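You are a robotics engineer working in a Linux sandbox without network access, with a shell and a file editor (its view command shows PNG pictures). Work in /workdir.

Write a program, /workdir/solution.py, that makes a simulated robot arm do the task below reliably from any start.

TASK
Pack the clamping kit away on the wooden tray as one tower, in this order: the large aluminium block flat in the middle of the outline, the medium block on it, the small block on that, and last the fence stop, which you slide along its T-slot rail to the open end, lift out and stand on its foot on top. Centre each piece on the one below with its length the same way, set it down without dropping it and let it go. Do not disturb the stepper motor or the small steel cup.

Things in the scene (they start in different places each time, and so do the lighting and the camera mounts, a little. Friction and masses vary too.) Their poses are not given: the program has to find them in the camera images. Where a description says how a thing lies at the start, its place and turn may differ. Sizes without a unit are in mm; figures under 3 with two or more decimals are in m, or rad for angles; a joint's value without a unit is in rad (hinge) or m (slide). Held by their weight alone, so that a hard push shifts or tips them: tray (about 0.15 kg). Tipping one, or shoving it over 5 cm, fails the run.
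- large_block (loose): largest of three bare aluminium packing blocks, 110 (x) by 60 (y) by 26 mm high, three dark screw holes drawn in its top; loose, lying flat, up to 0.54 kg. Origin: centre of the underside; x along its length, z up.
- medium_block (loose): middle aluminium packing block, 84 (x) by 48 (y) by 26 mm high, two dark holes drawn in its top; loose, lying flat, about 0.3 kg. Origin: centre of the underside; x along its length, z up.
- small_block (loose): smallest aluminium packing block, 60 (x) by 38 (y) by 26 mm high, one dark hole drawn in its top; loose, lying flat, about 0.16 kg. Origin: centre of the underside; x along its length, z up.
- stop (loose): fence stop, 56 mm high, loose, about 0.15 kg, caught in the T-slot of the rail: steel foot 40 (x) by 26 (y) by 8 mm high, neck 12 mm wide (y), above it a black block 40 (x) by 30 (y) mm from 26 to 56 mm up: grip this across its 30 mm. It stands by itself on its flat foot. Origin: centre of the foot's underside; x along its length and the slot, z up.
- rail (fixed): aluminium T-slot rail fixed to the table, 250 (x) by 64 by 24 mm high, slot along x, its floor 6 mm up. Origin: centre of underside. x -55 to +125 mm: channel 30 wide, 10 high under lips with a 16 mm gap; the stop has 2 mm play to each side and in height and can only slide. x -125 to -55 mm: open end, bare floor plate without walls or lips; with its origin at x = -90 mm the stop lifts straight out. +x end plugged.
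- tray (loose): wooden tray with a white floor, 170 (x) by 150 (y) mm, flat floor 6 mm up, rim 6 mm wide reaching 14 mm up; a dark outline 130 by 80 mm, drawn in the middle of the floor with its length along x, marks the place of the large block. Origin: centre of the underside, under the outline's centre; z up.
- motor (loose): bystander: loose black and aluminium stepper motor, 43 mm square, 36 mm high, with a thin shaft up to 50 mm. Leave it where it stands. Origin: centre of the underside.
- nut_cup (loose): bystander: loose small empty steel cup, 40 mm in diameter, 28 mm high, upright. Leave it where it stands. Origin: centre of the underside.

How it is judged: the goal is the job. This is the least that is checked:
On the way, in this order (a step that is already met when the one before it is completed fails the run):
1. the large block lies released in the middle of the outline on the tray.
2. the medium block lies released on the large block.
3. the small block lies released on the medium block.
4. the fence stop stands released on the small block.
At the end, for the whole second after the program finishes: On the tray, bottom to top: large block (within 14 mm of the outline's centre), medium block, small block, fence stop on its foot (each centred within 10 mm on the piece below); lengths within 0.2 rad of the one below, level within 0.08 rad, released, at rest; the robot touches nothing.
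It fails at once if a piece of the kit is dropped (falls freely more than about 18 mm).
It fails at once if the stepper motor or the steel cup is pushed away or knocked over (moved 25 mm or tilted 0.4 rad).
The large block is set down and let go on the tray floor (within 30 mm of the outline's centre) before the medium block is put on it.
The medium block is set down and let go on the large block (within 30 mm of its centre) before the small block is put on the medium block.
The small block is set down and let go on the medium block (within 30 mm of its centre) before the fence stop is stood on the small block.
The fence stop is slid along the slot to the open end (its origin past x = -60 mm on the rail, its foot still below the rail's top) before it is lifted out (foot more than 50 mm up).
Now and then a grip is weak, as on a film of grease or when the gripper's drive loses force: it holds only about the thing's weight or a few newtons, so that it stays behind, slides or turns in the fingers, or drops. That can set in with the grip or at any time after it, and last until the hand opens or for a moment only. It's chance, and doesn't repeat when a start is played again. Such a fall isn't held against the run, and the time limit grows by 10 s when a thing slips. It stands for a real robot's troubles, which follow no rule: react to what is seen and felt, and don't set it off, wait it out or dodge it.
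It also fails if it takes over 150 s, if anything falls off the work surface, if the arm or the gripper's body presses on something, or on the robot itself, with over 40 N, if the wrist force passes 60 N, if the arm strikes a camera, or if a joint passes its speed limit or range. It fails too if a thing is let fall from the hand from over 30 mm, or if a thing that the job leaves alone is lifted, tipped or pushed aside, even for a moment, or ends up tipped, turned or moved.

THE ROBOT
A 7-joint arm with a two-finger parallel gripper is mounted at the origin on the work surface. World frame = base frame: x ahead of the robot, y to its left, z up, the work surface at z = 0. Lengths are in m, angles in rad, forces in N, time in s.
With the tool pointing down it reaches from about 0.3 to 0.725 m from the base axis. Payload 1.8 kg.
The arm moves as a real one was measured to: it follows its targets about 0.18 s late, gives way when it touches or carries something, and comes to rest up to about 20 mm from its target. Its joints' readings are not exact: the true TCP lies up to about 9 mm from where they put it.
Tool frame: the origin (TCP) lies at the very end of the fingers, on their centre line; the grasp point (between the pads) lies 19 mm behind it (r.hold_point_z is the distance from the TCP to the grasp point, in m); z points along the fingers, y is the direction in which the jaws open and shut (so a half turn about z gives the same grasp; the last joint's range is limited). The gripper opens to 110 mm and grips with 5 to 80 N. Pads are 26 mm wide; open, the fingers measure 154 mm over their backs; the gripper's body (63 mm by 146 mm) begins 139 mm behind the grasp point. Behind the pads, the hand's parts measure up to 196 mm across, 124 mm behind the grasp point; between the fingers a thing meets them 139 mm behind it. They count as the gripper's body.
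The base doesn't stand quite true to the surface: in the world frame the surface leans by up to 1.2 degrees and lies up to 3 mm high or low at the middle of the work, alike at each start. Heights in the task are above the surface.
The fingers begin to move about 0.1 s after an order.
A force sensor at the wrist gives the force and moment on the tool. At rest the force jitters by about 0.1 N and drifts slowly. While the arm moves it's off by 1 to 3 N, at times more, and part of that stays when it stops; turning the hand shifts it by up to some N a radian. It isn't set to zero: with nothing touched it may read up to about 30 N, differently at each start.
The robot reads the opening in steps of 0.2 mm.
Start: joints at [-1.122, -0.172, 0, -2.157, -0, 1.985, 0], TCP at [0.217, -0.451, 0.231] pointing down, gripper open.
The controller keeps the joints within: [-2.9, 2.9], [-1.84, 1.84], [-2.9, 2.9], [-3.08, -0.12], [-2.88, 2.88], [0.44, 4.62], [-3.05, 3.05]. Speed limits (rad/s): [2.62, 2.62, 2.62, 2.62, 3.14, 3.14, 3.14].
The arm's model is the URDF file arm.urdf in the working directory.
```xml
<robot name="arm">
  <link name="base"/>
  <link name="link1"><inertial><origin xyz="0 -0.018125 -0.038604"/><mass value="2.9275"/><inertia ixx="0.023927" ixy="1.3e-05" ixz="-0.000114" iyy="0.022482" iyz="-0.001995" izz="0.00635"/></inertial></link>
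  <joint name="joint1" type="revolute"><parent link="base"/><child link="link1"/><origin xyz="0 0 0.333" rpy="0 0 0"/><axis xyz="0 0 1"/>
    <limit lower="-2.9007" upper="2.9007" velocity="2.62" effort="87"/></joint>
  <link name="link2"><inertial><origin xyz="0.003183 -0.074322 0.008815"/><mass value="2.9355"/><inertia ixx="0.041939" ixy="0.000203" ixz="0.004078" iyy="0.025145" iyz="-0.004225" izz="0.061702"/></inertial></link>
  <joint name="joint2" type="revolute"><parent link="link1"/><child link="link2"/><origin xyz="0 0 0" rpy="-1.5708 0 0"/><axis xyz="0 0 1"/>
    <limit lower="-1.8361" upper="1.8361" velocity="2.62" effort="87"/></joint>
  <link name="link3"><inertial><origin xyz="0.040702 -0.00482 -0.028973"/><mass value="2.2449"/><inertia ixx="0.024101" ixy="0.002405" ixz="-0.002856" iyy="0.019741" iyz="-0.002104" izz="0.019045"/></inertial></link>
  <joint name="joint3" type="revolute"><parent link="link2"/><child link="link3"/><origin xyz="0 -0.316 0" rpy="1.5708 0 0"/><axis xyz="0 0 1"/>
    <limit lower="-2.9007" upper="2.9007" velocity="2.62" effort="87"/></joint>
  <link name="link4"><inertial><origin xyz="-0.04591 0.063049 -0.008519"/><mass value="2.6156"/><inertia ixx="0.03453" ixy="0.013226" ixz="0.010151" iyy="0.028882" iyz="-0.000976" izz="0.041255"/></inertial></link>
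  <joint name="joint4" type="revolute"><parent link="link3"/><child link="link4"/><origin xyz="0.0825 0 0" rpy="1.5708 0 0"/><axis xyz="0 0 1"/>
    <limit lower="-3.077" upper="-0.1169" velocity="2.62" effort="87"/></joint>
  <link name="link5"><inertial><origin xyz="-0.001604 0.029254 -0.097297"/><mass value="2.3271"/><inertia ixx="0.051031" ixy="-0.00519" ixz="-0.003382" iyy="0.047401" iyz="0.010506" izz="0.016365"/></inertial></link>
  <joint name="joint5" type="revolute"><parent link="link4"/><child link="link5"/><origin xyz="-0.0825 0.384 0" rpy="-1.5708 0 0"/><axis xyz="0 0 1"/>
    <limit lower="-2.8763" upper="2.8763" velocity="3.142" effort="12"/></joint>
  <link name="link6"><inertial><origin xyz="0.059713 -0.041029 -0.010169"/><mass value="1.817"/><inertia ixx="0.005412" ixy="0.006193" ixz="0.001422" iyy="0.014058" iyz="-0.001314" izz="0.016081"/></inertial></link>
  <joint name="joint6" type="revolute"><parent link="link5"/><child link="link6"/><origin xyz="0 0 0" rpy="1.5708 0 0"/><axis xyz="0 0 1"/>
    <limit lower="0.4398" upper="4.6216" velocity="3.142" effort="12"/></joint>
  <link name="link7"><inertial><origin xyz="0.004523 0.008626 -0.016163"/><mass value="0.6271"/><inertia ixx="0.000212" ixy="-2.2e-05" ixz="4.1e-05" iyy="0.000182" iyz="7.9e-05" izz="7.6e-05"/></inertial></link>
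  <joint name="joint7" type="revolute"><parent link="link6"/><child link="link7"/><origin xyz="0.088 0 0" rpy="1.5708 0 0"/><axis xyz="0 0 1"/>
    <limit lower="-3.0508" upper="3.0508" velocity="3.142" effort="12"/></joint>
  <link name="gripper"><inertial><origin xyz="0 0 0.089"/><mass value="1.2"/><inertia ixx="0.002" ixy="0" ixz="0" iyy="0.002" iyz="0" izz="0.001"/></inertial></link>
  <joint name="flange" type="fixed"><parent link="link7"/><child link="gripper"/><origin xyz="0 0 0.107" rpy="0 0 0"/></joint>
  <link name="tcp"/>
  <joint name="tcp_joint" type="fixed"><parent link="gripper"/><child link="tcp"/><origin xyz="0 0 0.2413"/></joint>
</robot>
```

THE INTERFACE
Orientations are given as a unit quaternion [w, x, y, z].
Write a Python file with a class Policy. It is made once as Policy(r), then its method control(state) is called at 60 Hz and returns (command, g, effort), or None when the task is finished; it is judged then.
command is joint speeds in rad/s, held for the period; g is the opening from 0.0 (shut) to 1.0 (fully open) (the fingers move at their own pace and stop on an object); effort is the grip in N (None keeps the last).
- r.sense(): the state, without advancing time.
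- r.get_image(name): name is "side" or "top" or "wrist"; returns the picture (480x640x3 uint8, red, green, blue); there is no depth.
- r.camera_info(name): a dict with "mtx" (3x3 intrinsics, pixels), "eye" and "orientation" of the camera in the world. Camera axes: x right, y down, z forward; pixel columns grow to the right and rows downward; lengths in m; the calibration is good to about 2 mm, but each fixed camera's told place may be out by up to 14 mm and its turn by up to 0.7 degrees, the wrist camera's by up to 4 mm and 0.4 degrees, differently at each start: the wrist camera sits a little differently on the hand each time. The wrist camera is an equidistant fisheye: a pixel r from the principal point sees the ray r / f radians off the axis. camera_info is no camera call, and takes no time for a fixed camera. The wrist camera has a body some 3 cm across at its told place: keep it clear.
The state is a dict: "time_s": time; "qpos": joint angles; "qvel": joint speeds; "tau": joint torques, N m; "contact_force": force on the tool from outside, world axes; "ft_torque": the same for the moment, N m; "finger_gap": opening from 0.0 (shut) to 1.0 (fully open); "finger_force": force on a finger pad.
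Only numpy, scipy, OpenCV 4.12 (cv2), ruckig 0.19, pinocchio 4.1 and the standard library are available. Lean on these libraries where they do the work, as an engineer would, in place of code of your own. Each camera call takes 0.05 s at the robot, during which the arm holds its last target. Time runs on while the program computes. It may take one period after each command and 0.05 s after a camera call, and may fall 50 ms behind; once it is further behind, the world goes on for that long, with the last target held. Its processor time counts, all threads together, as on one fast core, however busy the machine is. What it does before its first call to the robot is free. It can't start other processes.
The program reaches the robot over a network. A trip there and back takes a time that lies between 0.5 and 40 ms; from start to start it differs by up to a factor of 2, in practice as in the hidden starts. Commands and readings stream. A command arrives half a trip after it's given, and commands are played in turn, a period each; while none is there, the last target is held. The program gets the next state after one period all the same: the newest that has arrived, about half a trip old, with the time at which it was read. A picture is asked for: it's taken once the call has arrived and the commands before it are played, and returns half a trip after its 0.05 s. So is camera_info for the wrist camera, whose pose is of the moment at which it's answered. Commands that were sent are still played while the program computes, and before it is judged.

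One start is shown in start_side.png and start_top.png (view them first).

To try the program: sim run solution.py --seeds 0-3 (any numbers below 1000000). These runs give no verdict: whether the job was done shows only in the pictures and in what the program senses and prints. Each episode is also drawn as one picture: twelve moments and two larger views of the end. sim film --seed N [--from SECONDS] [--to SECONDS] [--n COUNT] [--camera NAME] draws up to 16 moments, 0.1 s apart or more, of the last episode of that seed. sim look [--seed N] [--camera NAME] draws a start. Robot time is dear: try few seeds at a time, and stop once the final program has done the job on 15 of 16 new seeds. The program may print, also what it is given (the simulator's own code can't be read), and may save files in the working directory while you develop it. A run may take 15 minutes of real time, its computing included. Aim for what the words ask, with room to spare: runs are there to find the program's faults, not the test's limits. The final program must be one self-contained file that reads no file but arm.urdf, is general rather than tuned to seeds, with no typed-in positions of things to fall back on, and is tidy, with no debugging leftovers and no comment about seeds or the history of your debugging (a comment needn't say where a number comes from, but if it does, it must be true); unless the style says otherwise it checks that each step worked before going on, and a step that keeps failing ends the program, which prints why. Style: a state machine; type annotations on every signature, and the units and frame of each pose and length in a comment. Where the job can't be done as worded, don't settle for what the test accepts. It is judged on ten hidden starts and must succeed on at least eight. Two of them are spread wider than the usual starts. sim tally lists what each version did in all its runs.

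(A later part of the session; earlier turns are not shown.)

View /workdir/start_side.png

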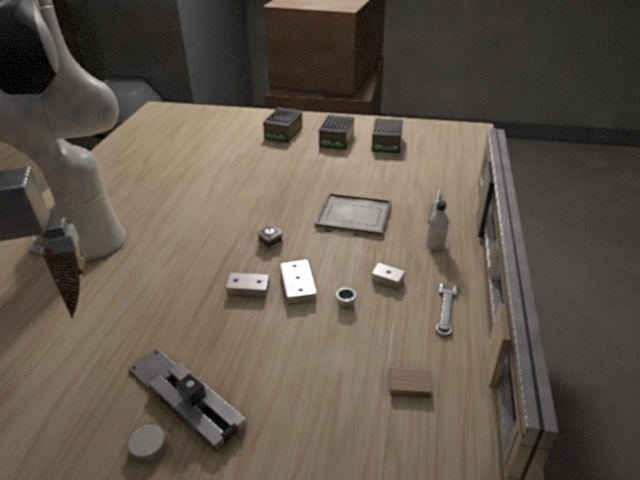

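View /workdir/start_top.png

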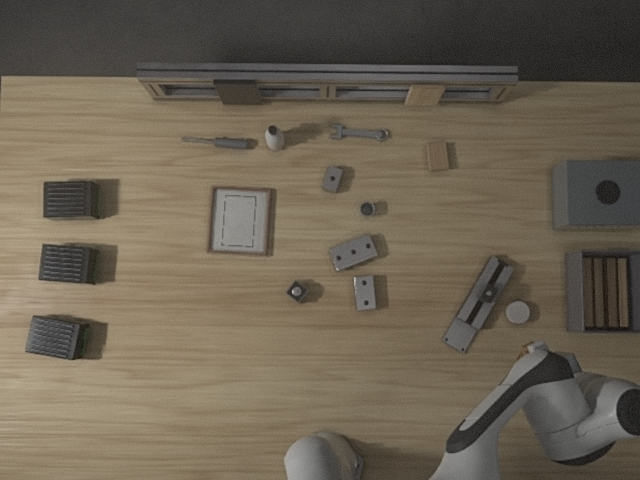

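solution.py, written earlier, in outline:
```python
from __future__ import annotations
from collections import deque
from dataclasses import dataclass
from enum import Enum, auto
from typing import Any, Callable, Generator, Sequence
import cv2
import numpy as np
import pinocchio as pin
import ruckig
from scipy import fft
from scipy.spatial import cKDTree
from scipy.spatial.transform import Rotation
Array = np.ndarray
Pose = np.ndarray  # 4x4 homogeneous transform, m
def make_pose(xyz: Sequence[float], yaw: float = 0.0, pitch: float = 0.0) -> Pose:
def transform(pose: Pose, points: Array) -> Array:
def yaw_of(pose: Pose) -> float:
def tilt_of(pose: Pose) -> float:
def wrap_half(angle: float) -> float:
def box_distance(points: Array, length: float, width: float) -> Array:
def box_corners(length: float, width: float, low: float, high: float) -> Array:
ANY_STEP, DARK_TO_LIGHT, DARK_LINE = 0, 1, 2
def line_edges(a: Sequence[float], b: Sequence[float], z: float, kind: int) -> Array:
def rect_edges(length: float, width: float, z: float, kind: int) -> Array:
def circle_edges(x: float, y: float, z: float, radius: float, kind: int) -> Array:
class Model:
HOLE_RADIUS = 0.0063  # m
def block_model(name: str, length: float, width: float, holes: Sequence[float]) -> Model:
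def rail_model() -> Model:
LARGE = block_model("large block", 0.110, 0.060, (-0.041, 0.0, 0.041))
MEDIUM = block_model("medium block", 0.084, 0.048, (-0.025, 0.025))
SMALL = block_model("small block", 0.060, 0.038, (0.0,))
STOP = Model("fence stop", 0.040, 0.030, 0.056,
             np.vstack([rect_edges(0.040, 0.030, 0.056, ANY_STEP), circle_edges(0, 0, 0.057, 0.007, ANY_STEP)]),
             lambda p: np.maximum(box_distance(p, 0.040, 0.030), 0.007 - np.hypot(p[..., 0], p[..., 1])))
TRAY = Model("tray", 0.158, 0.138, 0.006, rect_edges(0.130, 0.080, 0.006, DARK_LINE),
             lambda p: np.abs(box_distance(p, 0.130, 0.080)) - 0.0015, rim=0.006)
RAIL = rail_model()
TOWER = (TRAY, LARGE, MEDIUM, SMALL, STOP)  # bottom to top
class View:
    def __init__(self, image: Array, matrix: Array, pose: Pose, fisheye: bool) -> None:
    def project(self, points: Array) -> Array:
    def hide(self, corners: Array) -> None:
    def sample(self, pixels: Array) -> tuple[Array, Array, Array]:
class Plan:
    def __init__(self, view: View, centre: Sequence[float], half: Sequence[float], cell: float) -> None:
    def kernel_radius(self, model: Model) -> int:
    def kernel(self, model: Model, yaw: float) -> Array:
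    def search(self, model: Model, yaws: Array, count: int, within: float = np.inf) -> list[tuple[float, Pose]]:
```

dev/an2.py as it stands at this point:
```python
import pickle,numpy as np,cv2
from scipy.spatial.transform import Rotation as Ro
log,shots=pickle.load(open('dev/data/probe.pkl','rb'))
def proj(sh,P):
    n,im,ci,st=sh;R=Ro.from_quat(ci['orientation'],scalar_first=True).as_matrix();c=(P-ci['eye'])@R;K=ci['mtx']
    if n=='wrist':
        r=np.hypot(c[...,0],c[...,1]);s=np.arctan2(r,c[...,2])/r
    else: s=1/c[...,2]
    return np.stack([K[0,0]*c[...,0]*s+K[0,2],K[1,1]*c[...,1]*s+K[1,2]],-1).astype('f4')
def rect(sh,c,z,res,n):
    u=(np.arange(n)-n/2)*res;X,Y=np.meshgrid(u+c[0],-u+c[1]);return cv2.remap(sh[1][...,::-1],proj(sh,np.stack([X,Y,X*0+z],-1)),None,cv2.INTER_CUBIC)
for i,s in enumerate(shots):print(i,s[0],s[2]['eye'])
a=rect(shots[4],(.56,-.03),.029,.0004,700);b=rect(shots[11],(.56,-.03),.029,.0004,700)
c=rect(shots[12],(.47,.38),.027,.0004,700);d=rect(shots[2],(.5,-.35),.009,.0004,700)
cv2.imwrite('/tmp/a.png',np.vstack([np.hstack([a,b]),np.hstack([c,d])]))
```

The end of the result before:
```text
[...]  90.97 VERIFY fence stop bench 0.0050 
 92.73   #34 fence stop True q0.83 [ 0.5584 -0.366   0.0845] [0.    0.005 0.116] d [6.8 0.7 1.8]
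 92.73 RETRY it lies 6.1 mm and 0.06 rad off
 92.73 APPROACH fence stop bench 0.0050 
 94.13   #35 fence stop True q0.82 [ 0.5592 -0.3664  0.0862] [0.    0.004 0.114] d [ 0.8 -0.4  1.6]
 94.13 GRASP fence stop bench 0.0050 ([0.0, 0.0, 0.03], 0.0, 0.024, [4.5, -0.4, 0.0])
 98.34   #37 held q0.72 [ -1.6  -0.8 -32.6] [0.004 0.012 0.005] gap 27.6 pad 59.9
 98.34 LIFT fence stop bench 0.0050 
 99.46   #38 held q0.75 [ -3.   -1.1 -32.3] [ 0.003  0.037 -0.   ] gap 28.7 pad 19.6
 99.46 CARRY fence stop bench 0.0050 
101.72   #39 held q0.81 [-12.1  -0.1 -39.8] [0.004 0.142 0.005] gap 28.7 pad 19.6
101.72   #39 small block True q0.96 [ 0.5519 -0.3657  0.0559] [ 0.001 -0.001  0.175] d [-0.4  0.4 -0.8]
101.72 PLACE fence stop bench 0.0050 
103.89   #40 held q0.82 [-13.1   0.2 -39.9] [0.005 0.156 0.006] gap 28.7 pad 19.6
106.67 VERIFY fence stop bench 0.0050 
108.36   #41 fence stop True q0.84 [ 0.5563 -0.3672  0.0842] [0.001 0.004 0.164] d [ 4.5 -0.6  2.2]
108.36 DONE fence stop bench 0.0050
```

```bash
cd /workdir; cat > dev/show.py <<'E'
import sys,pickle;sys.path.insert(0,'.')
from solution import *
M={m.name:m for m in globals().values() if isinstance(m,Model)}
def load(i):
    L,S=pickle.load(open(f'dev/data/{i}.pkl','rb'))
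    for x in S: x['im']=cv2.imdecode(x['im'],1);x['clear']=cv2.imdecode(x['clear'],0)
    return L,S
def view(x):
    v=View(x['im'],x['K'],x['pose'],x['name']=='wrist');v.clear=x['clear'];return v
if __name__=='__main__':
    o=[];z=float(sys.argv[1])
    for a in sys.argv[2:]:
        if len(a)==5: L,S=load(a);continue
        x=S[int(a)];v=view(x);im=cv2.resize(x['im'][...,::-1],None,fx=z,fy=z,interpolation=cv2.INTER_CUBIC);c=np.array([300,250])
        for k,(n,T) in enumerate(x['fits']):
            P=v.project(transform(T,M[n].edges[:,:3]))
            if k==0 and z>1:c=P.mean(0)
            for p in P: cv2.circle(im,tuple(((p+.5)*z-.5).round().astype(int).tolist()),1,(0,0,255) if v.clear[int(np.clip(p[1],0,479)),int(np.clip(p[0],0,639))] else (255,0,0),-1)
        if z>1: im=cv2.getRectSubPix(im,(500,500),tuple((c*z).tolist()))
        cv2.putText(im,a,(5,20),0,.7,(0,255,0),2);o.append(im)
    while len(o)%3:o.append(o[0]*0)
    cv2.imwrite('/tmp/a.png',np.vstack([np.hstack(o[i:i+3]) for i in range(0,len(o),3)]))
E
python3 dev/show.py 3 48685 7 15 23 27 29 31 32 34 39
python3 - <<'E'
import sys;sys.path.insert(0,'dev');sys.path.insert(0,'.')
from show import *
np.set_printoptions(precision=1,suppress=True,linewidth=200)
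L,S=load('48685')
for a,b,k in((6,13.7,10),(81,87,12)):
  for r in L[(L[:,0]>a)&(L[:,0]<b)][::k]: print('%.2f'%r[0],r[2:5]*1e3,(r[7:10]-r[2:5])*1e3,r[10:13],'%.1f %.1f'%(r[13]*1e3,r[14]),(r[15:22]-r[22:29])*1e3)
E
```

View /tmp/a.png

View /workdir/pics/film_2_0.png

```text
6.01 [ 508.8 -114.2  116.1] [ 1.6 -0.3 -0.1] [  4.7  11.9 -22. ] 110.0 0.0 [-4.5  0.2  4.6 -1.4 -0.   7.  -2.7]
6.22 [ 508.8 -114.2  116. ] [ 0.6  0.4 -0.3] [  4.6  11.4 -22.5] 110.0 0.0 [-3.6  0.2  4.6 -1.4  0.   3.8 -2.7]
6.39 [ 509.3 -113.9  107.7] [0.1 0.1 8. ] [  4.7  11.6 -22.2] 87.9 0.0 [-3.9 -4.2  4.6  1.1 -0.  -3.5 -3. ]
6.56 [ 510.7 -112.9   80.8] [-4.3  0.1 26.5] [  2.4   9.9 -20. ] 80.2 0.0 [ -5.2 -26.8   4.6   9.8   0.  -43.9  -4.8]
6.72 [ 512.2 -111.9   53.5] [-5.5  0.9 16.3] [  5.6  11.2 -20.7] 80.0 0.0 [ -4.2 -20.8   4.4  -5.1   0.  -22.3  -6.9]
6.89 [ 512.7 -111.6   44.5] [ -8.9   2.8 -14.1] [  4.5  11.4 -23.8] 80.0 0.0 [-0.6 25.1  2.2 -8.1  0.   8.7 -3.2]
7.06 [ 512.7 -111.6   44.3] [ -1.2   0.3 -12.5] [  4.   11.3 -22.4] 80.0 0.0 [ 0.1 30.1 -0.   5.7  0.  12.2 -1.8]
7.22 [ 512.7 -111.6   44.3] [ 7.6 -2.3  4.1] [  5.2  11.9 -21.1] 80.0 0.0 [ 0.1  2.7 -1.2 13.3  0.   2.3 -1.6]
7.39 [ 512.7 -111.6   44.3] [ 0.6 -0.5  2.9] [  4.6  12.  -20.5] 80.0 0.0 [ 0.5 -3.3 -1.2  5.1  0.  -9.4 -0.8]
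7.56 [ 512.7 -111.6   44.3] [-6.6  1.2 -2.1] [  4.4  12.2 -22.9] 80.0 0.0 [ 0.8 -3.  -1.2 -7.3  0.  -9.5 -0.5]
7.72 [ 512.7 -111.6   44.3] [-5.8  1.  -1.6] [  4.3  12.1 -22.6] 80.0 0.0 [ 0.8 -2.9 -1.2 -5.8  0.  -9.5 -0.3]
7.89 [ 512.7 -111.6   44.3] [-2.6  0.3  0.2] [  5.1  12.  -21.8] 80.0 0.0 [ 0.8 -2.9 -1.2 -1.6  0.  -7.1 -0.3]
8.06 [ 512.7 -111.6   44.3] [-1.1  0.   0.9] [  4.7  11.7 -22.3] 80.0 0.0 [ 0.8 -2.9 -1.2 -0.7  0.  -4.3 -0.2]
8.28 [ 512.7 -111.2   41.6] [-0.9 -0.4  3.6] [  4.5  11.6 -22.1] 80.0 0.0 [ 0.6 -4.4 -1.2 -0.3  0.  -5.6  0. ]
8.44 [ 512.8 -110.9   39.3] [ 0.7 -0.5  3.2] [  4.1  11.1 -21.9] 80.0 0.0 [ 0.7 -5.5 -1.2  1.8  0.  -5.4  1.1]
8.61 [ 512.8 -110.9   39.3] [-0.1  0.3 -2.1] [  4.6  11.  -23.2] 80.0 0.0 [ 1.8  5.6 -1.2  1.8  0.   1.2  1.1]
8.78 [ 512.8 -110.9   39.3] [-0.   0.2 -2.7] [  5.2  11.6 -22.2] 80.0 0.0 [ 1.8  6.9 -1.2  1.9  0.   2.5  1.1]
8.94 [ 512.8 -110.9   39.3] [ 0.5  0.2 -2.5] [  4.4  11.6 -22.2] 80.0 0.0 [ 1.8  6.9 -1.2  2.1  0.   3.7  1.1]
9.11 [ 512.8 -110.9   39.3] [ 0.9  0.1 -2.1] [  4.2  11.4 -22.3] 80.0 0.0 [ 1.8  6.5 -1.2  2.5  0.   3.7  1.1]
9.28 [ 512.8 -110.9   39.3] [ 1.6 -0.1 -0.9] [  4.5  11.6 -21.8] 80.0 0.0 [ 1.8  4.2 -1.2  2.5 -0.   3.7  1.1]
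9.44 [ 512.8 -110.9   39.3] [ 2.1 -0.2  0.1] [  4.4  11.7 -21.9] 80.0 0.0 [ 1.8  2.3 -1.2  2.5 -0.   3.7  1.1]
9.61 [ 512.8 -110.9   39.3] [ 2.1 -0.2  0.2] [  4.6  11.5 -22.2] 80.0 0.0 [ 1.8  2.2 -1.2  2.5  0.   3.7  1.1]
9.78 [ 512.8 -110.9   37.4] [ 2.1 -0.2  2.1] [  4.5  11.4 -22.3] 80.0 0.0 [ 1.8  1.7 -1.2  2.6  0.   3.1  1.1]
9.94 [ 512.8 -110.9   27.9] [ 0.1  0.2 10.2] [  4.5  11.9 -22. ] 80.0 0.0 [  1.8 -12.6  -1.2   2.1   0.  -14.2   1.1]
10.11 [ 512.8 -110.9   17.9] [-3.8  1.1 10.7] [  4.8  11.3 -21.8] 80.0 0.0 [  1.8 -21.   -1.2  -7.3   0.  -17.4   1.1]
10.28 [ 512.8 -110.9    9.8] [-3.   0.9  3.3] [  3.7  10.8 -22.3] 80.0 0.0 [ 1.8 -8.2 -1.2 -8.5  0.  -1.5  1.1]
10.44 [ 512.8 -110.9    9.3] [-1.5  0.6 -2.9] [  1.9  12.9 -19.3] 80.0 1.4 [ 1.8  2.3 -1.2 -6.6  0.   9.3  1.2]
10.61 [ 512.8 -110.9    9. ] [ 3.2 -0.4  0.7] [  5.   10.9 -21.8] 80.0 0.0 [ 1.8  1.1 -1.2  0.5  0.   9.3  1.1]
10.78 [ 512.8 -110.9    5.9] [ 3.7 -0.5  4.1] [  4.4  11.2 -21.7] 80.0 0.0 [ 1.8 -3.1 -1.2  1.9  0.   4.4  1.1]
10.94 [ 512.8 -110.9    2.5] [ 1.7 -0.1  4.4] [  4.9  11.1 -22.4] 80.0 0.0 [ 1.8 -5.1 -1.2  1.9  0.  -3.4  1.1]
11.11 [ 512.8 -110.9    0.9] [ 1.4 -0.1  4.9] [  4.1  11.7 -16.2] 80.0 3.0 [ 1.8 -9.  -1.2  2.7 -0.  -9.3  1.1]
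11.28 [ 512.8 -110.9    6. ] [ 1.4 -0.1 -0.2] [  4.   11.9 -16.3] 80.0 3.2 [ 1.7 -9.  -1.2  2.7  0.  -9.3  1.1]
11.44 [ 512.8 -110.9    9.6] [ 1.7 -0.2 -3.3] [  3.8  12.  -20.3] 80.0 1.2 [ 1.6  6.4 -1.2  1.6  0.   8.   1.1]
11.61 [ 512.8 -110.9    9.8] [ 1.6 -0.2 -3.4] [  4.4  12.  -20.9] 80.0 0.8 [ 1.6  9.2 -1.2  1.3  0.  10.8  1.1]
11.78 [ 512.8 -110.9    9.8] [ 0.9 -0.2 -3. ] [  4.7  11.4 -21.9] 80.0 0.1 [ 1.3  8.1 -1.2  1.3  0.   7.9  1.1]
11.94 [ 512.8 -110.9    9.8] [-0.6 -0.5 -2.5] [  5.1  11.6 -22.5] 80.0 0.0 [ 0.1  6.  -1.2  1.3  0.   2.   1.1]
12.11 [ 512.8 -110.9    9.8] [-0.  -0.7 -1. ] [  4.9  11.5 -22.3] 80.0 0.0 [-0.1  3.  -1.2  1.3  0.   0.8  1.1]
12.28 [ 512.8 -110.9    9.8] [ 0.3 -0.8  0.1] [  4.5  11.9 -22.4] 80.0 0.0 [-0.1  0.7 -1.2  1.3  0.  -0.4  1.1]
12.44 [ 512.8 -110.9    9.8] [-0.4 -0.5  0. ] [  4.   12.6 -22.9] 57.3 59.9 [-0.1  0.3 -0.9  1.1 -0.6 -2.6  1.1]
12.61 [ 512.8 -110.9    9.8] [-0.5 -0.5  0. ] [  4.7  11.7 -22.7] 57.3 59.9 [-0.1  0.3 -0.8  1.1 -0.6 -2.6  1.1]
12.88 [ 512.8 -110.9   14.3] [-0.4 -0.5 -4.5] [  5.1  11.5 -24. ] 57.3 59.9 [-0.1  3.  -0.8  0.8 -0.6  0.5  1.1]
13.05 [ 512.8 -110.9   23. ] [ -2.2   0.3 -11.8] [  4.8  11.2 -27.5] 57.3 59.9 [-0.1 18.4 -0.1 -1.6 -0.6 13.   1.1]
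13.22 [ 512.8 -110.9   23.8] [-2.3  0.8 -3.5] [  4.2  11.4 -26. ] 57.3 59.9 [-0.1  5.1  0.7 -2.6 -0.6  2.3  1.1]
13.38 [ 512.8 -110.9   23.8] [0.7 0.1 3.1] [  4.7  11.6 -25.9] 57.3 59.9 [-0.1 -8.   0.7 -2.6 -0.6 -0.6  1.1]
13.55 [ 512.8 -110.9   23.8] [-1.1  0.5  2.3] [  4.3  12.1 -26.7] 57.3 59.9 [-0.1 -8.2  0.7 -4.5 -0.6 -2.8  1.1]
81.01 [393.6 422.9  52.6] [ 3.6  0.8 -5.7] [  5.3  12.6 -24.3] 27.6 60.0 [-2.6 13.2 -0.3  0.8 -2.3 18.   0.5]
81.21 [393.6 422.9  52.6] [4.2 1.4 0. ] [  5.4  13.4 -23.7] 27.6 60.0 [-2.6  3.7 -0.3  3.2 -2.3  9.1 -0.1]
81.41 [393.6 422.9  52.6] [2.4 0.1 0.2] [  5.3  13.4 -24.2] 27.6 60.0 [-2.6  2.1  0.4  3.2 -2.3  1.4 -0.2]
81.67 [393.6 422.9  53.9] [ 1.4  0.5 -1.2] [  5.3  13.4 -23.6] 27.6 60.0 [-2.6  2.3  1.9  3.2 -2.3  0.5 -0.2]
81.87 [393.6 422.9  76.4] [  0.1  -0.9 -21.1] [  5.4  13.2 -26.6] 27.6 60.0 [-2.5 17.3  1.9 -3.6 -2.3 17.5 -0.2]
82.07 [393.6 422.9 116.8] [ -1.3  -2.1 -23.4] [  4.5  11.2 -27.8] 27.6 60.0 [-2.  16.4  1.9 -3.9 -2.3 10.  -0.2]
82.27 [393.6 422.9 138.5] [ 0.7  0.4 14.8] [  6.7  14.2 -19.6] 27.6 60.0 [ -1.4 -31.    1.8   5.3  -2.3 -22.2  -0.2]
82.47 [393.6 422.4 139.6] [-3.3 -3.4 13.4] [  5.3  12.  -22.9] 27.6 60.0 [ -1.4 -31.6   1.9  -6.1  -2.3 -23.   -0.2]
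82.67 [391.8 404.8 139.6] [-4.1 11.  -6.6] [  5.1  14.5 -25.3] 27.6 60.0 [  7.4  20.    1.6  13.6  -2.3 -15.2  12.3]
82.87 [387.4 352.6 139.6] [ 6.1 40.4 -2.7] [  6.5  15.9 -22.6] 27.6 60.0 [ 20.   58.3   0.6  69.1  -2.3 -19.4  23.3]
83.07 [383.5 283.3 139.6] [11.  26.6  0.1] [  5.9  14.8 -23.7] 27.6 60.0 [  0.5  36.1  -6.9  44.2  -2.3 -17.1   3.4]
83.27 [382.  213.6 139.6] [ 3.  20.6  0.5] [  7.5  12.  -23.3] 27.6 60.0 [  2.1   4.5 -10.3   6.8  -2.3  -4.7   1.9]
83.47 [382.9 144.2 139.6] [-3.4 33.   0.7] [  4.6  15.1 -22.8] 27.6 60.0 [32.1  1.  -8.2  2.2 -2.3  1.5 24.7]
83.67 [386.1  75.  139.6] [ 0.1 27.1 -0.4] [  5.5  10.6 -22.4] 27.6 60.0 [14.4  3.4 -5.7  0.5 -2.3  8.  13.1]
83.87 [391.6   5.9 139.6] [-1.4 24.6 -0. ] [  5.2  12.1 -23.4] 27.6 60.0 [ 8.6 -7.1 -4.6 -8.5 -2.3 11.  10.5]
84.07 [399.6 -62.8 139.6] [-8.2 31.   1. ] [  4.7  15.3 -23.1] 27.6 60.0 [ 18.6 -33.7   2.6 -29.3  -2.3   7.4  23.1]
84.27 [ 409.9 -131.4  139.6] [-11.8  30.2   4.5] [  3.9  14.7 -24.1] 27.6 60.0 [ 10.7 -52.2   3.5 -38.7  -2.3   0.9  17.4]
84.47 [ 422.6 -199.8  139.6] [-10.2  29.1   4.7] [  2.5  11.6 -23.3] 27.6 60.0 [  6.3 -39.5   3.5 -29.5  -2.3   0.1  14. ]
84.67 [ 437.6 -267.9  139.6] [-6.7 31.7  2.3] [  6.1  14.2 -24.2] 27.6 60.0 [ 11.5 -29.6   3.5 -30.1  -0.7  12.1  17. ]
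84.87 [ 454.2 -333.   139.6] [-3.8 26.2  1.7] [  4.4  12.8 -22.6] 27.6 60.0 [  6.9 -27.1   3.5 -35.2   0.4  30.5  12.6]
85.07 [ 465.5 -372.7  139.6] [-1.7  6.8 -1.4] [  6.5  10.1 -23.2] 27.6 60.0 [-6.5  0.7  3.5 -4.8  1.1 14.2 -0.9]
85.27 [ 467.9 -381.   139.6] [ 7.5 -3.7 -6.1] [  5.5  10.9 -25.2] 27.6 60.0 [-2.3 31.1  4.  27.4  1.4  4.   1.2]
85.47 [ 467.9 -381.   139.6] [ 8.6  2.7 -4. ] [  5.2  13.  -24.4] 27.6 60.0 [ 6.7 25.4  4.7 26.8  1.6 -8.6  2.1]
85.67 [ 467.9 -381.   139.6] [ 6.6  1.3 -0.6] [  4.9  12.4 -24.2] 27.6 60.0 [ 3.2 16.2  4.5 21.8  1.6 -8.9  2.1]
85.87 [ 467.9 -381.   139.6] [ 2.2 -1.  -0.5] [  4.5  12.2 -24.2] 27.6 60.0 [-1.1 11.4  1.4 15.7  1.5 -8.9  2.1]
86.07 [ 467.9 -381.   139.6] [ 1.2 -0.8  1. ] [  5.4  12.9 -23.9] 27.6 60.0 [-1.3  6.1  0.8 11.9  1.6 -8.9  2. ]
86.27 [ 467.9 -381.   139.6] [-0.1  0.3  1.8] [  5.2  12.8 -23.9] 27.6 60.0 [-1.3  0.3  0.9  6.   1.6 -8.9  2.1]
86.47 [ 467.9 -381.   139.6] [-1.4  1.4  0.3] [  4.9  12.4 -23.8] 27.6 60.0 [-1.3 -0.5  0.8  1.5  1.5 -8.   1.3]
86.85 [ 471.7 -380.3  139.6] [-4.  -0.4  0.3] [  4.6  12.5 -23.8] 27.6 60.0 [-2.  -1.6  0.9 -1.1  0.7 -1.9 -0.6]
```

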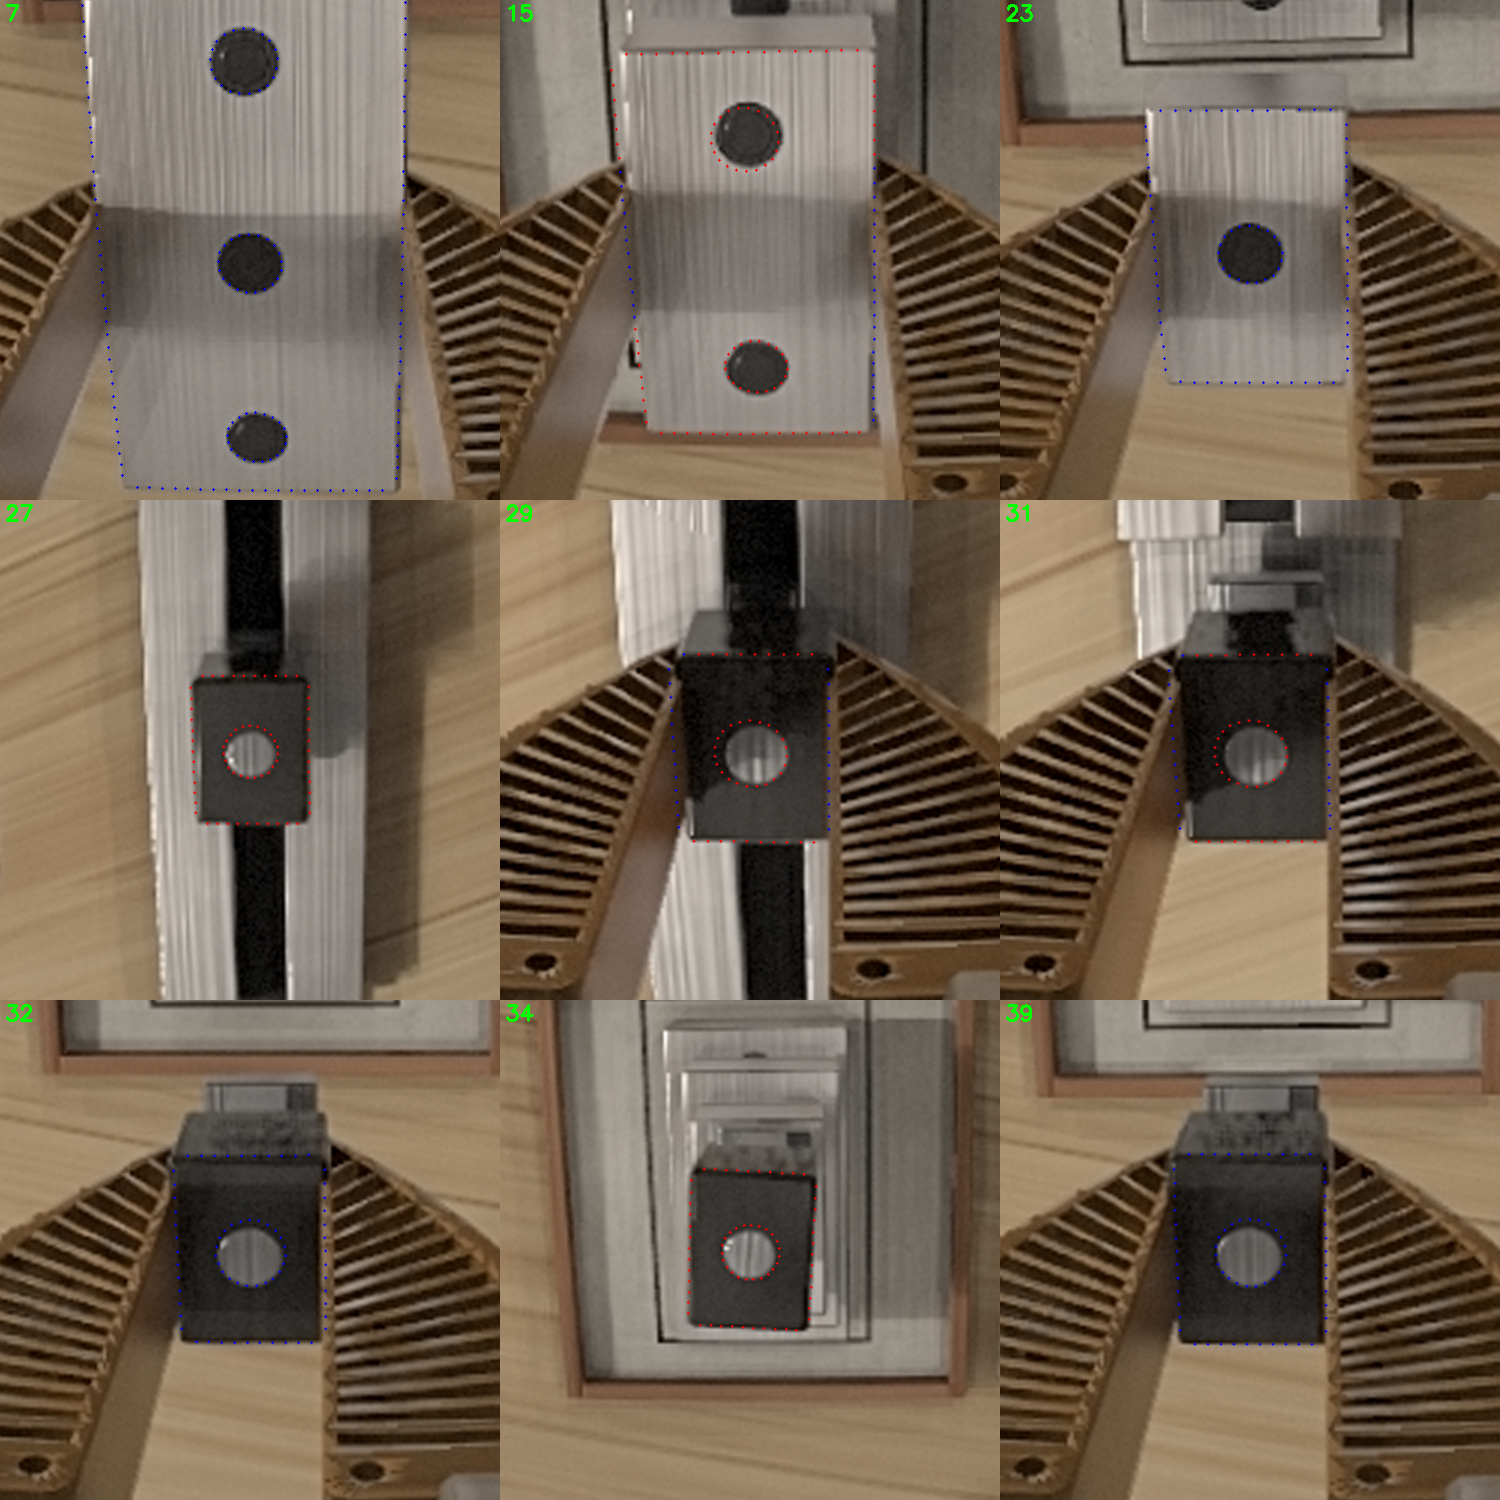

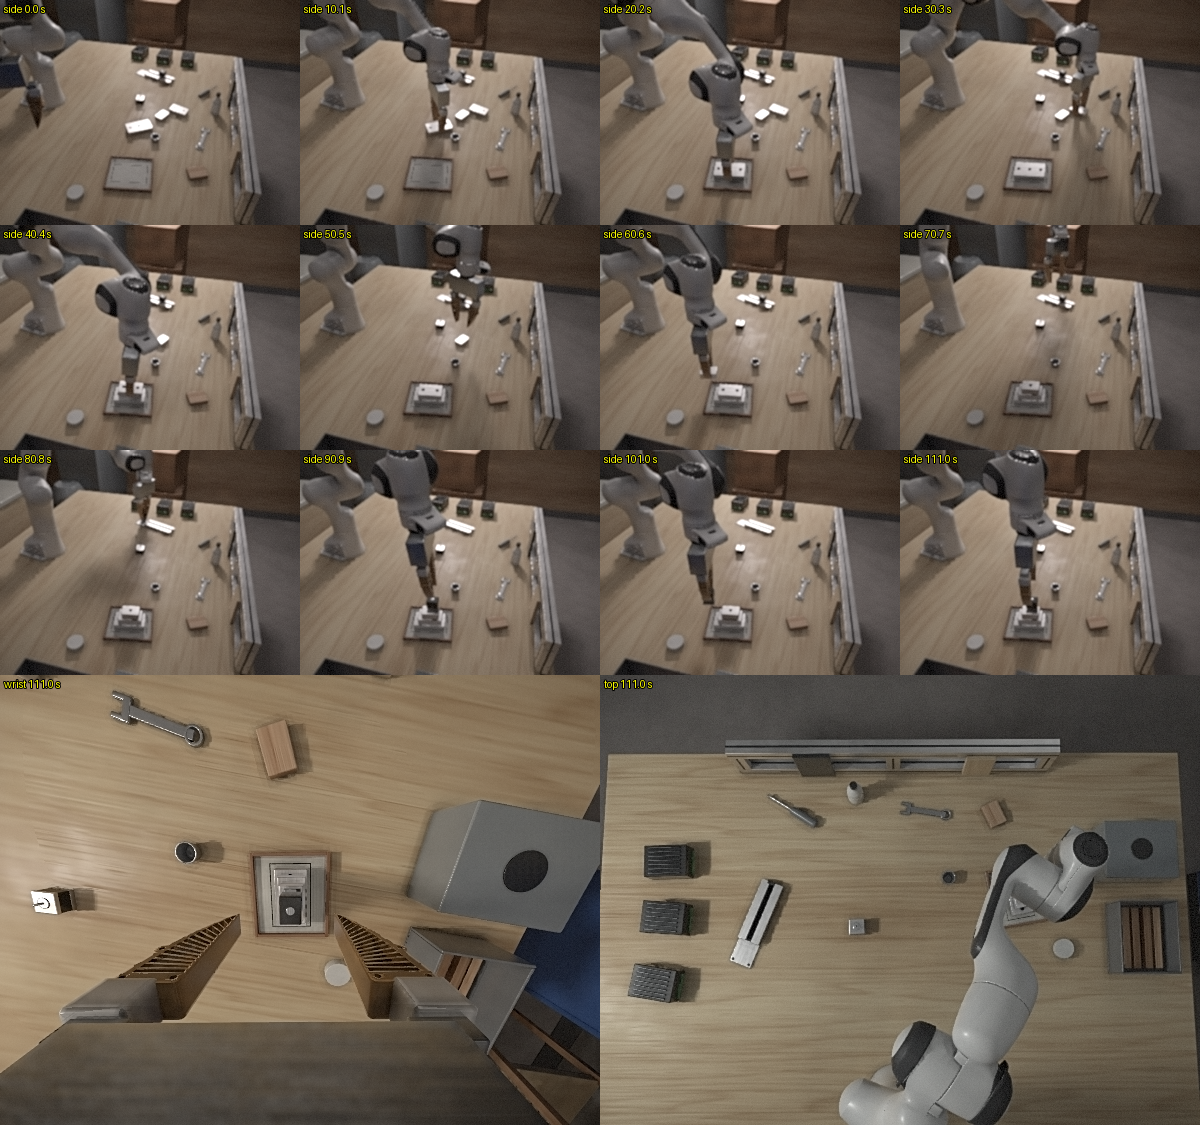

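```bash
cd /workdir; cat > dev/id.py <<'E'
import pickle,numpy as np,pinocchio as pin
from scipy.optimize import least_squares
np.set_printoptions(precision=3,suppress=True,linewidth=180)
log,shots=pickle.load(open('dev/data/probe.pkl','rb'))
m=pin.buildModelFromUrdf('arm.urdf');d=m.createData();f=m.getFrameId('tcp')
t=np.array([l[0]['time_s'] for l in log]);q=np.array([l[0]['qpos'] for l in log]);v=np.array([l[0]['qvel'] for l in log]);tau=np.array([l[0]['tau'] for l in log]);qt=np.array([l[1] for l in log])
print(np.diff(t)[:20])
G=np.array([pin.computeGeneralizedGravity(m,d,x).copy() for x in q]);ok=t<31.2
fl=m.getFrameId('gripper')
for fr in (f,fl):
 J=np.array([pin.computeFrameJacobian(m,d,x,fr,pin.LOCAL_WORLD_ALIGNED) for x in q])
 for dl in (0,.02,.04,.06,.08):
  e=np.array([np.interp(t-dl,t,qt[:,j]) for j in range(7)]).T-q
  A=[]
  for x in (e,-v):
    A+= [x*np.eye(7)[j] for j in range(7)]
    A+= [np.einsum('nij,nik,nk->nj',J[:,s],J[:,s],x) for s in (slice(0,3),slice(3,6))]
  A+=[np.ones_like(e)*np.eye(7)[j] for j in range(7)]
  A=np.stack(A,-1)[ok].reshape(-1,len(A));b=(tau-G)[ok].ravel()
  x=np.linalg.lstsq(A,b)[0];print(fr,dl,np.std((A@x-b).reshape(-1,7),0),x[:9],x[9:18],x[18:])
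print(np.std((tau-G)[ok],0))
for i in range(0,700,15):print('%.2f'%t[i],(tau-G)[i],v[i])
E
python3 dev/id.py
```

```text
[0.175 0.017 0.017 0.017 0.017 0.017 0.017 0.017 0.017 0.017 0.017 0.017 0.017 0.017 0.017 0.017 0.017 0.017 0.017 0.017]
19 0 [0.314 0.195 0.319 0.371 0.12  0.09  0.178] [  45.105   40.599   51.559   30.706 -766.373   23.862    7.299  126.995    5.285] [ 8.74   8.217 -1.351  7.679 -4.731  3.426  1.338 18.066  1.021] [ 0.069 -0.64   0.087  0.293 -0.039  0.037  0.032]
19 0.02 [0.282 0.201 0.305 0.345 0.114 0.098 0.145] [  52.132   41.397   52.01    33.604 -730.274   23.155    9.897  146.069    6.423] [ 9.015  7.791 -2.48   7.945 -5.119  2.824  1.688 18.694  1.133] [ 0.054 -0.608  0.087  0.24  -0.036  0.02   0.046]
19 0.04 [0.255 0.215 0.294 0.32  0.108 0.115 0.102] [  59.354   41.768   52.46    36.335 -704.769   22.37    12.569  167.362    7.501] [ 9.032  7.205 -4.13   8.072 -5.472  2.201  1.947 18.915  1.189] [ 0.04  -0.575  0.088  0.184 -0.033  0.     0.06 ]
19 0.06 [0.244 0.233 0.289 0.299 0.104 0.137 0.061] [  66.125   41.964   52.707   38.587 -700.667   21.767   14.542  189.683    8.169] [ 8.696  6.528 -6.28   8.003 -5.587  1.604  1.995 18.472  1.139] [ 0.027 -0.542  0.09   0.131 -0.03  -0.019  0.071]
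19 0.08 [0.258 0.25  0.296 0.282 0.103 0.159 0.055] [  71.631   42.246   52.598   40.09  -716.306   21.569   15.247  210.72     8.168] [ 7.948  5.815 -8.743  7.711 -5.281  1.06   1.798 17.07   0.974] [ 0.02  -0.514  0.094  0.086 -0.028 -0.034  0.074]
17 0 [0.316 0.154 0.267 0.234 0.069 0.092 0.179] [  24.415   31.907   48.216   24.757 -192.398   26.526    5.924  217.308    6.933] [ 5.237  7.364 16.804  6.182  2.181  4.249  1.027 32.7    1.385] [ 0.109 -0.599  0.059  0.31  -0.014  0.076  0.029]
17 0.02 [0.272 0.124 0.236 0.186 0.055 0.067 0.145] [ 27.696  31.186  48.769  26.073 -91.329  25.934   7.602 259.74    9.26 ] [ 5.305  6.996 17.032  6.203  1.378  3.664  1.23  35.178  1.687] [ 0.099 -0.548  0.057  0.25  -0.01   0.058  0.043]
17 0.04 [0.218 0.097 0.197 0.135 0.037 0.041 0.099] [ 31.133  29.663  49.497  26.997   4.424  25.14    9.1   311.006  11.931] [ 5.252  6.501 16.514  6.106  0.309  3.033  1.336 37.259  1.952] [ 0.088 -0.49   0.055  0.183 -0.005  0.037  0.056]
17 0.06 [0.161 0.078 0.156 0.085 0.018 0.019 0.044] [ 34.824  27.811  50.138  27.194  67.002  24.497   9.751 369.197  14.397] [ 5.071  6.    14.873  5.851 -0.835  2.418  1.257 38.244  2.079] [ 0.078 -0.426  0.055  0.113 -0.001  0.013  0.065]
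17 0.08 [0.123 0.068 0.127 0.058 0.02  0.015 0.024] [ 38.786  26.383  50.375  26.401  76.689  24.413   9.211 428.347  15.968] [ 4.746  5.607 11.982  5.427 -1.72   1.868  0.997 37.16   1.988] [ 0.07  -0.364  0.059  0.05   0.002 -0.006  0.067]
[0.739 0.817 0.616 0.74  0.11  0.627 0.295]
0.00 [-0.21  -0.357 -0.253  0.196  0.002  0.009  0.074] [-0.003 -0.002 -0.002 -0.     0.001  0.004  0.001]
0.41 [ 0.303 -0.219  0.146  0.139  0.009  0.029 -0.058] [ 0.002  0.002 -0.001  0.001 -0.001  0.005 -0.001]
0.66 [ 1.353  0.252  1.11   0.062  0.03   0.451 -0.348] [ 0.136  0.032  0.001 -0.002  0.     0.    -0.133]
0.91 [ 1.222  0.358  1.181  0.007  0.076  0.639 -0.323] [ 0.338  0.113  0.004  0.001 -0.003  0.114 -0.328]
1.16 [ 0.662 -0.148  0.805  0.238  0.07   0.6   -0.288] [ 0.474  0.175  0.007 -0.004  0.001  0.171 -0.476]
1.41 [-0.098 -0.623  0.152  0.571  0.034  0.589 -0.264] [ 0.5    0.18   0.004  0.003  0.001  0.181 -0.516]
1.66 [-0.785 -0.898 -0.476  0.903 -0.024  0.606 -0.262] [ 0.409  0.147  0.003 -0.001 -0.001  0.143 -0.437]
1.91 [-1.088 -0.987 -0.863  1.142 -0.093  0.626 -0.281] [ 0.227  0.084  0.001  0.001  0.002  0.077 -0.266]
2.16 [-0.656 -0.809 -0.709  1.195 -0.135  0.631 -0.307] [ 0.045  0.017 -0.     0.     0.     0.016 -0.096]
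2.41 [-0.168 -0.609 -0.382  1.115 -0.141  0.619 -0.323] [ 0.001  0.002  0.003  0.001  0.003 -0.    -0.017]
2.66 [-0.166 -0.613 -0.381  1.123 -0.141  0.622 -0.33 ] [ 0.002 -0.001  0.     0.     0.002 -0.    -0.   ]
2.91 [-0.17  -0.617 -0.373  1.114 -0.146  0.625 -0.328] [ 0.001 -0.001  0.002  0.001  0.002 -0.001 -0.001]
3.16 [-0.168 -0.612 -0.378  1.122 -0.146  0.621 -0.331] [ 0.002  0.    -0.001 -0.     0.003 -0.002 -0.   ]
3.46 [ 0.718 -0.751  0.282  0.956 -0.085  0.595 -0.251] [ 0.004 -0.001  0.001  0.002 -0.002  0.     0.   ]
3.71 [ 2.863 -2.179  2.04  -0.528  0.244  0.333  0.397] [ 0.249 -0.001  0.003 -0.01  -0.     0.001  0.196]
3.96 [ 1.794 -3.701  1.614 -0.514  0.238  0.508  0.359] [ 0.607 -0.17   0.001 -0.21  -0.002  0.002  0.588]
4.21 [-0.458 -2.819 -0.157 -0.578  0.19   0.502  0.333] [ 0.712 -0.31   0.014 -0.343  0.002  0.026  0.703]
4.46 [-1.394 -2.064 -1.044 -0.198  0.124  0.606  0.288] [ 0.544 -0.281 -0.001 -0.32   0.001  0.037  0.541]
4.71 [-1.111 -1.768 -1.136  0.162  0.088  0.681  0.281] [ 0.217 -0.154  0.002 -0.173  0.     0.025  0.224]
4.96 [ 0.034 -1.947 -0.531 -0.057  0.097  0.641  0.322] [-0.001 -0.02  -0.    -0.025  0.002  0.01   0.006]
5.21 [ 0.003 -2.076 -0.569 -0.198  0.099  0.606  0.328] [ 0.002  0.001 -0.001 -0.    -0.     0.003  0.001]
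5.46 [ 0.    -2.079 -0.57  -0.196  0.099  0.614  0.328] [ 0.     0.     0.    -0.003 -0.001 -0.    -0.002]
5.71 [-0.003 -2.073 -0.567 -0.19   0.1    0.617  0.327] [-0.001 -0.003 -0.    -0.    -0.002  0.    -0.002]
6.11 [-0.005 -2.068 -0.566 -0.198  0.097  0.607  0.328] [ 0.003 -0.001 -0.002 -0.001  0.002  0.     0.001]
6.36 [-0.003 -2.066 -0.566 -0.195  0.096  0.611  0.332] [0.001 0.001 0.001 0.    0.    0.    0.001]
6.61 [-0.001 -2.079 -0.563 -0.193  0.102  0.607  0.329] [ 0.    -0.001  0.003 -0.001 -0.002 -0.001 -0.001]
6.92 [ 0.004 -2.07  -0.564 -0.192  0.109  0.615  0.331] [-0.001  0.001  0.001  0.002 -0.002  0.001  0.001]
7.17 [ 0.001 -2.076 -0.562 -0.196  0.099  0.614  0.331] [ 0.001  0.    -0.001  0.    -0.002  0.001  0.002]
7.42 [ 0.004 -2.071 -0.558 -0.198  0.107  0.612  0.331] [-0.     0.     0.001  0.002  0.001  0.001  0.001]
7.72 [-0.002 -2.07  -0.558 -0.202  0.097  0.611  0.33 ] [ 0.002 -0.002 -0.004  0.001 -0.002 -0.003  0.002]
7.97 [ 0.005 -2.074 -0.563 -0.196  0.1    0.61   0.33 ] [-0.002 -0.001 -0.001  0.001  0.001  0.001  0.   ]
8.22 [ 0.008 -2.078 -0.57  -0.201  0.099  0.611  0.334] [-0.     0.002 -0.    -0.001  0.001 -0.001  0.   ]
8.47 [-0.002 -2.082 -0.558 -0.193  0.095  0.611  0.327] [ 0.     0.001 -0.001  0.001 -0.001 -0.001 -0.   ]
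8.77 [ 0.236 -1.788 -0.339 -0.247 -0.035  0.627 -0.066] [0.002 0.001 0.    0.    0.001 0.009 0.   ]
9.02 [ 0.377  0.43  -0.192 -0.381 -0.112  0.641 -0.393] [-0.002  0.028  0.002 -0.015 -0.002  0.087 -0.622]
9.27 [ 0.272  0.644 -0.288  0.609 -0.056  0.573 -0.328] [ 0.001  0.218 -0.001 -0.    -0.     0.236 -1.256]
9.52 [ 0.189 -0.465 -0.375  1.43  -0.019  0.643 -0.247] [ 0.     0.318  0.     0.089 -0.001  0.221 -1.418]
9.77 [ 0.195 -1.172 -0.352  1.31  -0.025  0.612 -0.192] [ 0.001  0.251  0.003  0.097  0.002  0.136 -1.001]
10.02 [ 0.28  -1.342 -0.261  1.344 -0.104  0.64  -0.239] [-0.002  0.091 -0.     0.044  0.     0.033 -0.327]
10.27 [ 0.371 -0.655 -0.172  1.082 -0.163  0.563 -0.317] [-0.     0.    -0.     0.007  0.    -0.001 -0.035]
10.52 [ 0.382 -0.646 -0.162  1.076 -0.177  0.562 -0.329] [-0.001 -0.002  0.001  0.001  0.001  0.001 -0.005]
10.77 [ 0.379 -0.648 -0.165  1.075 -0.176  0.563 -0.327] [0.    0.001 0.001 0.001 0.002 0.    0.001]
11.02 [ 0.389 -0.648 -0.159  1.085 -0.179  0.564 -0.325] [ 0.002 -0.     0.    -0.003  0.001 -0.001 -0.   ]
11.32 [ 0.171 -0.648 -0.372  1.078 -0.019  0.559  0.03 ] [-0.001  0.     0.     0.    -0.001 -0.002 -0.001]
11.57 [-0.01  -0.648 -0.564  1.08   0.104  0.565  0.409] [ 0.     0.001 -0.002 -0.001  0.003  0.001  0.606]
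11.82 [ 0.108 -0.646 -0.432  1.076  0.023  0.562  0.359] [-0.001 -0.001 -0.001 -0.001 -0.002  0.001  1.428]
12.07 [ 0.227 -0.645 -0.319  1.073 -0.068  0.56   0.28 ] [ 0.    -0.001  0.002 -0.001  0.001 -0.     2.031]
```

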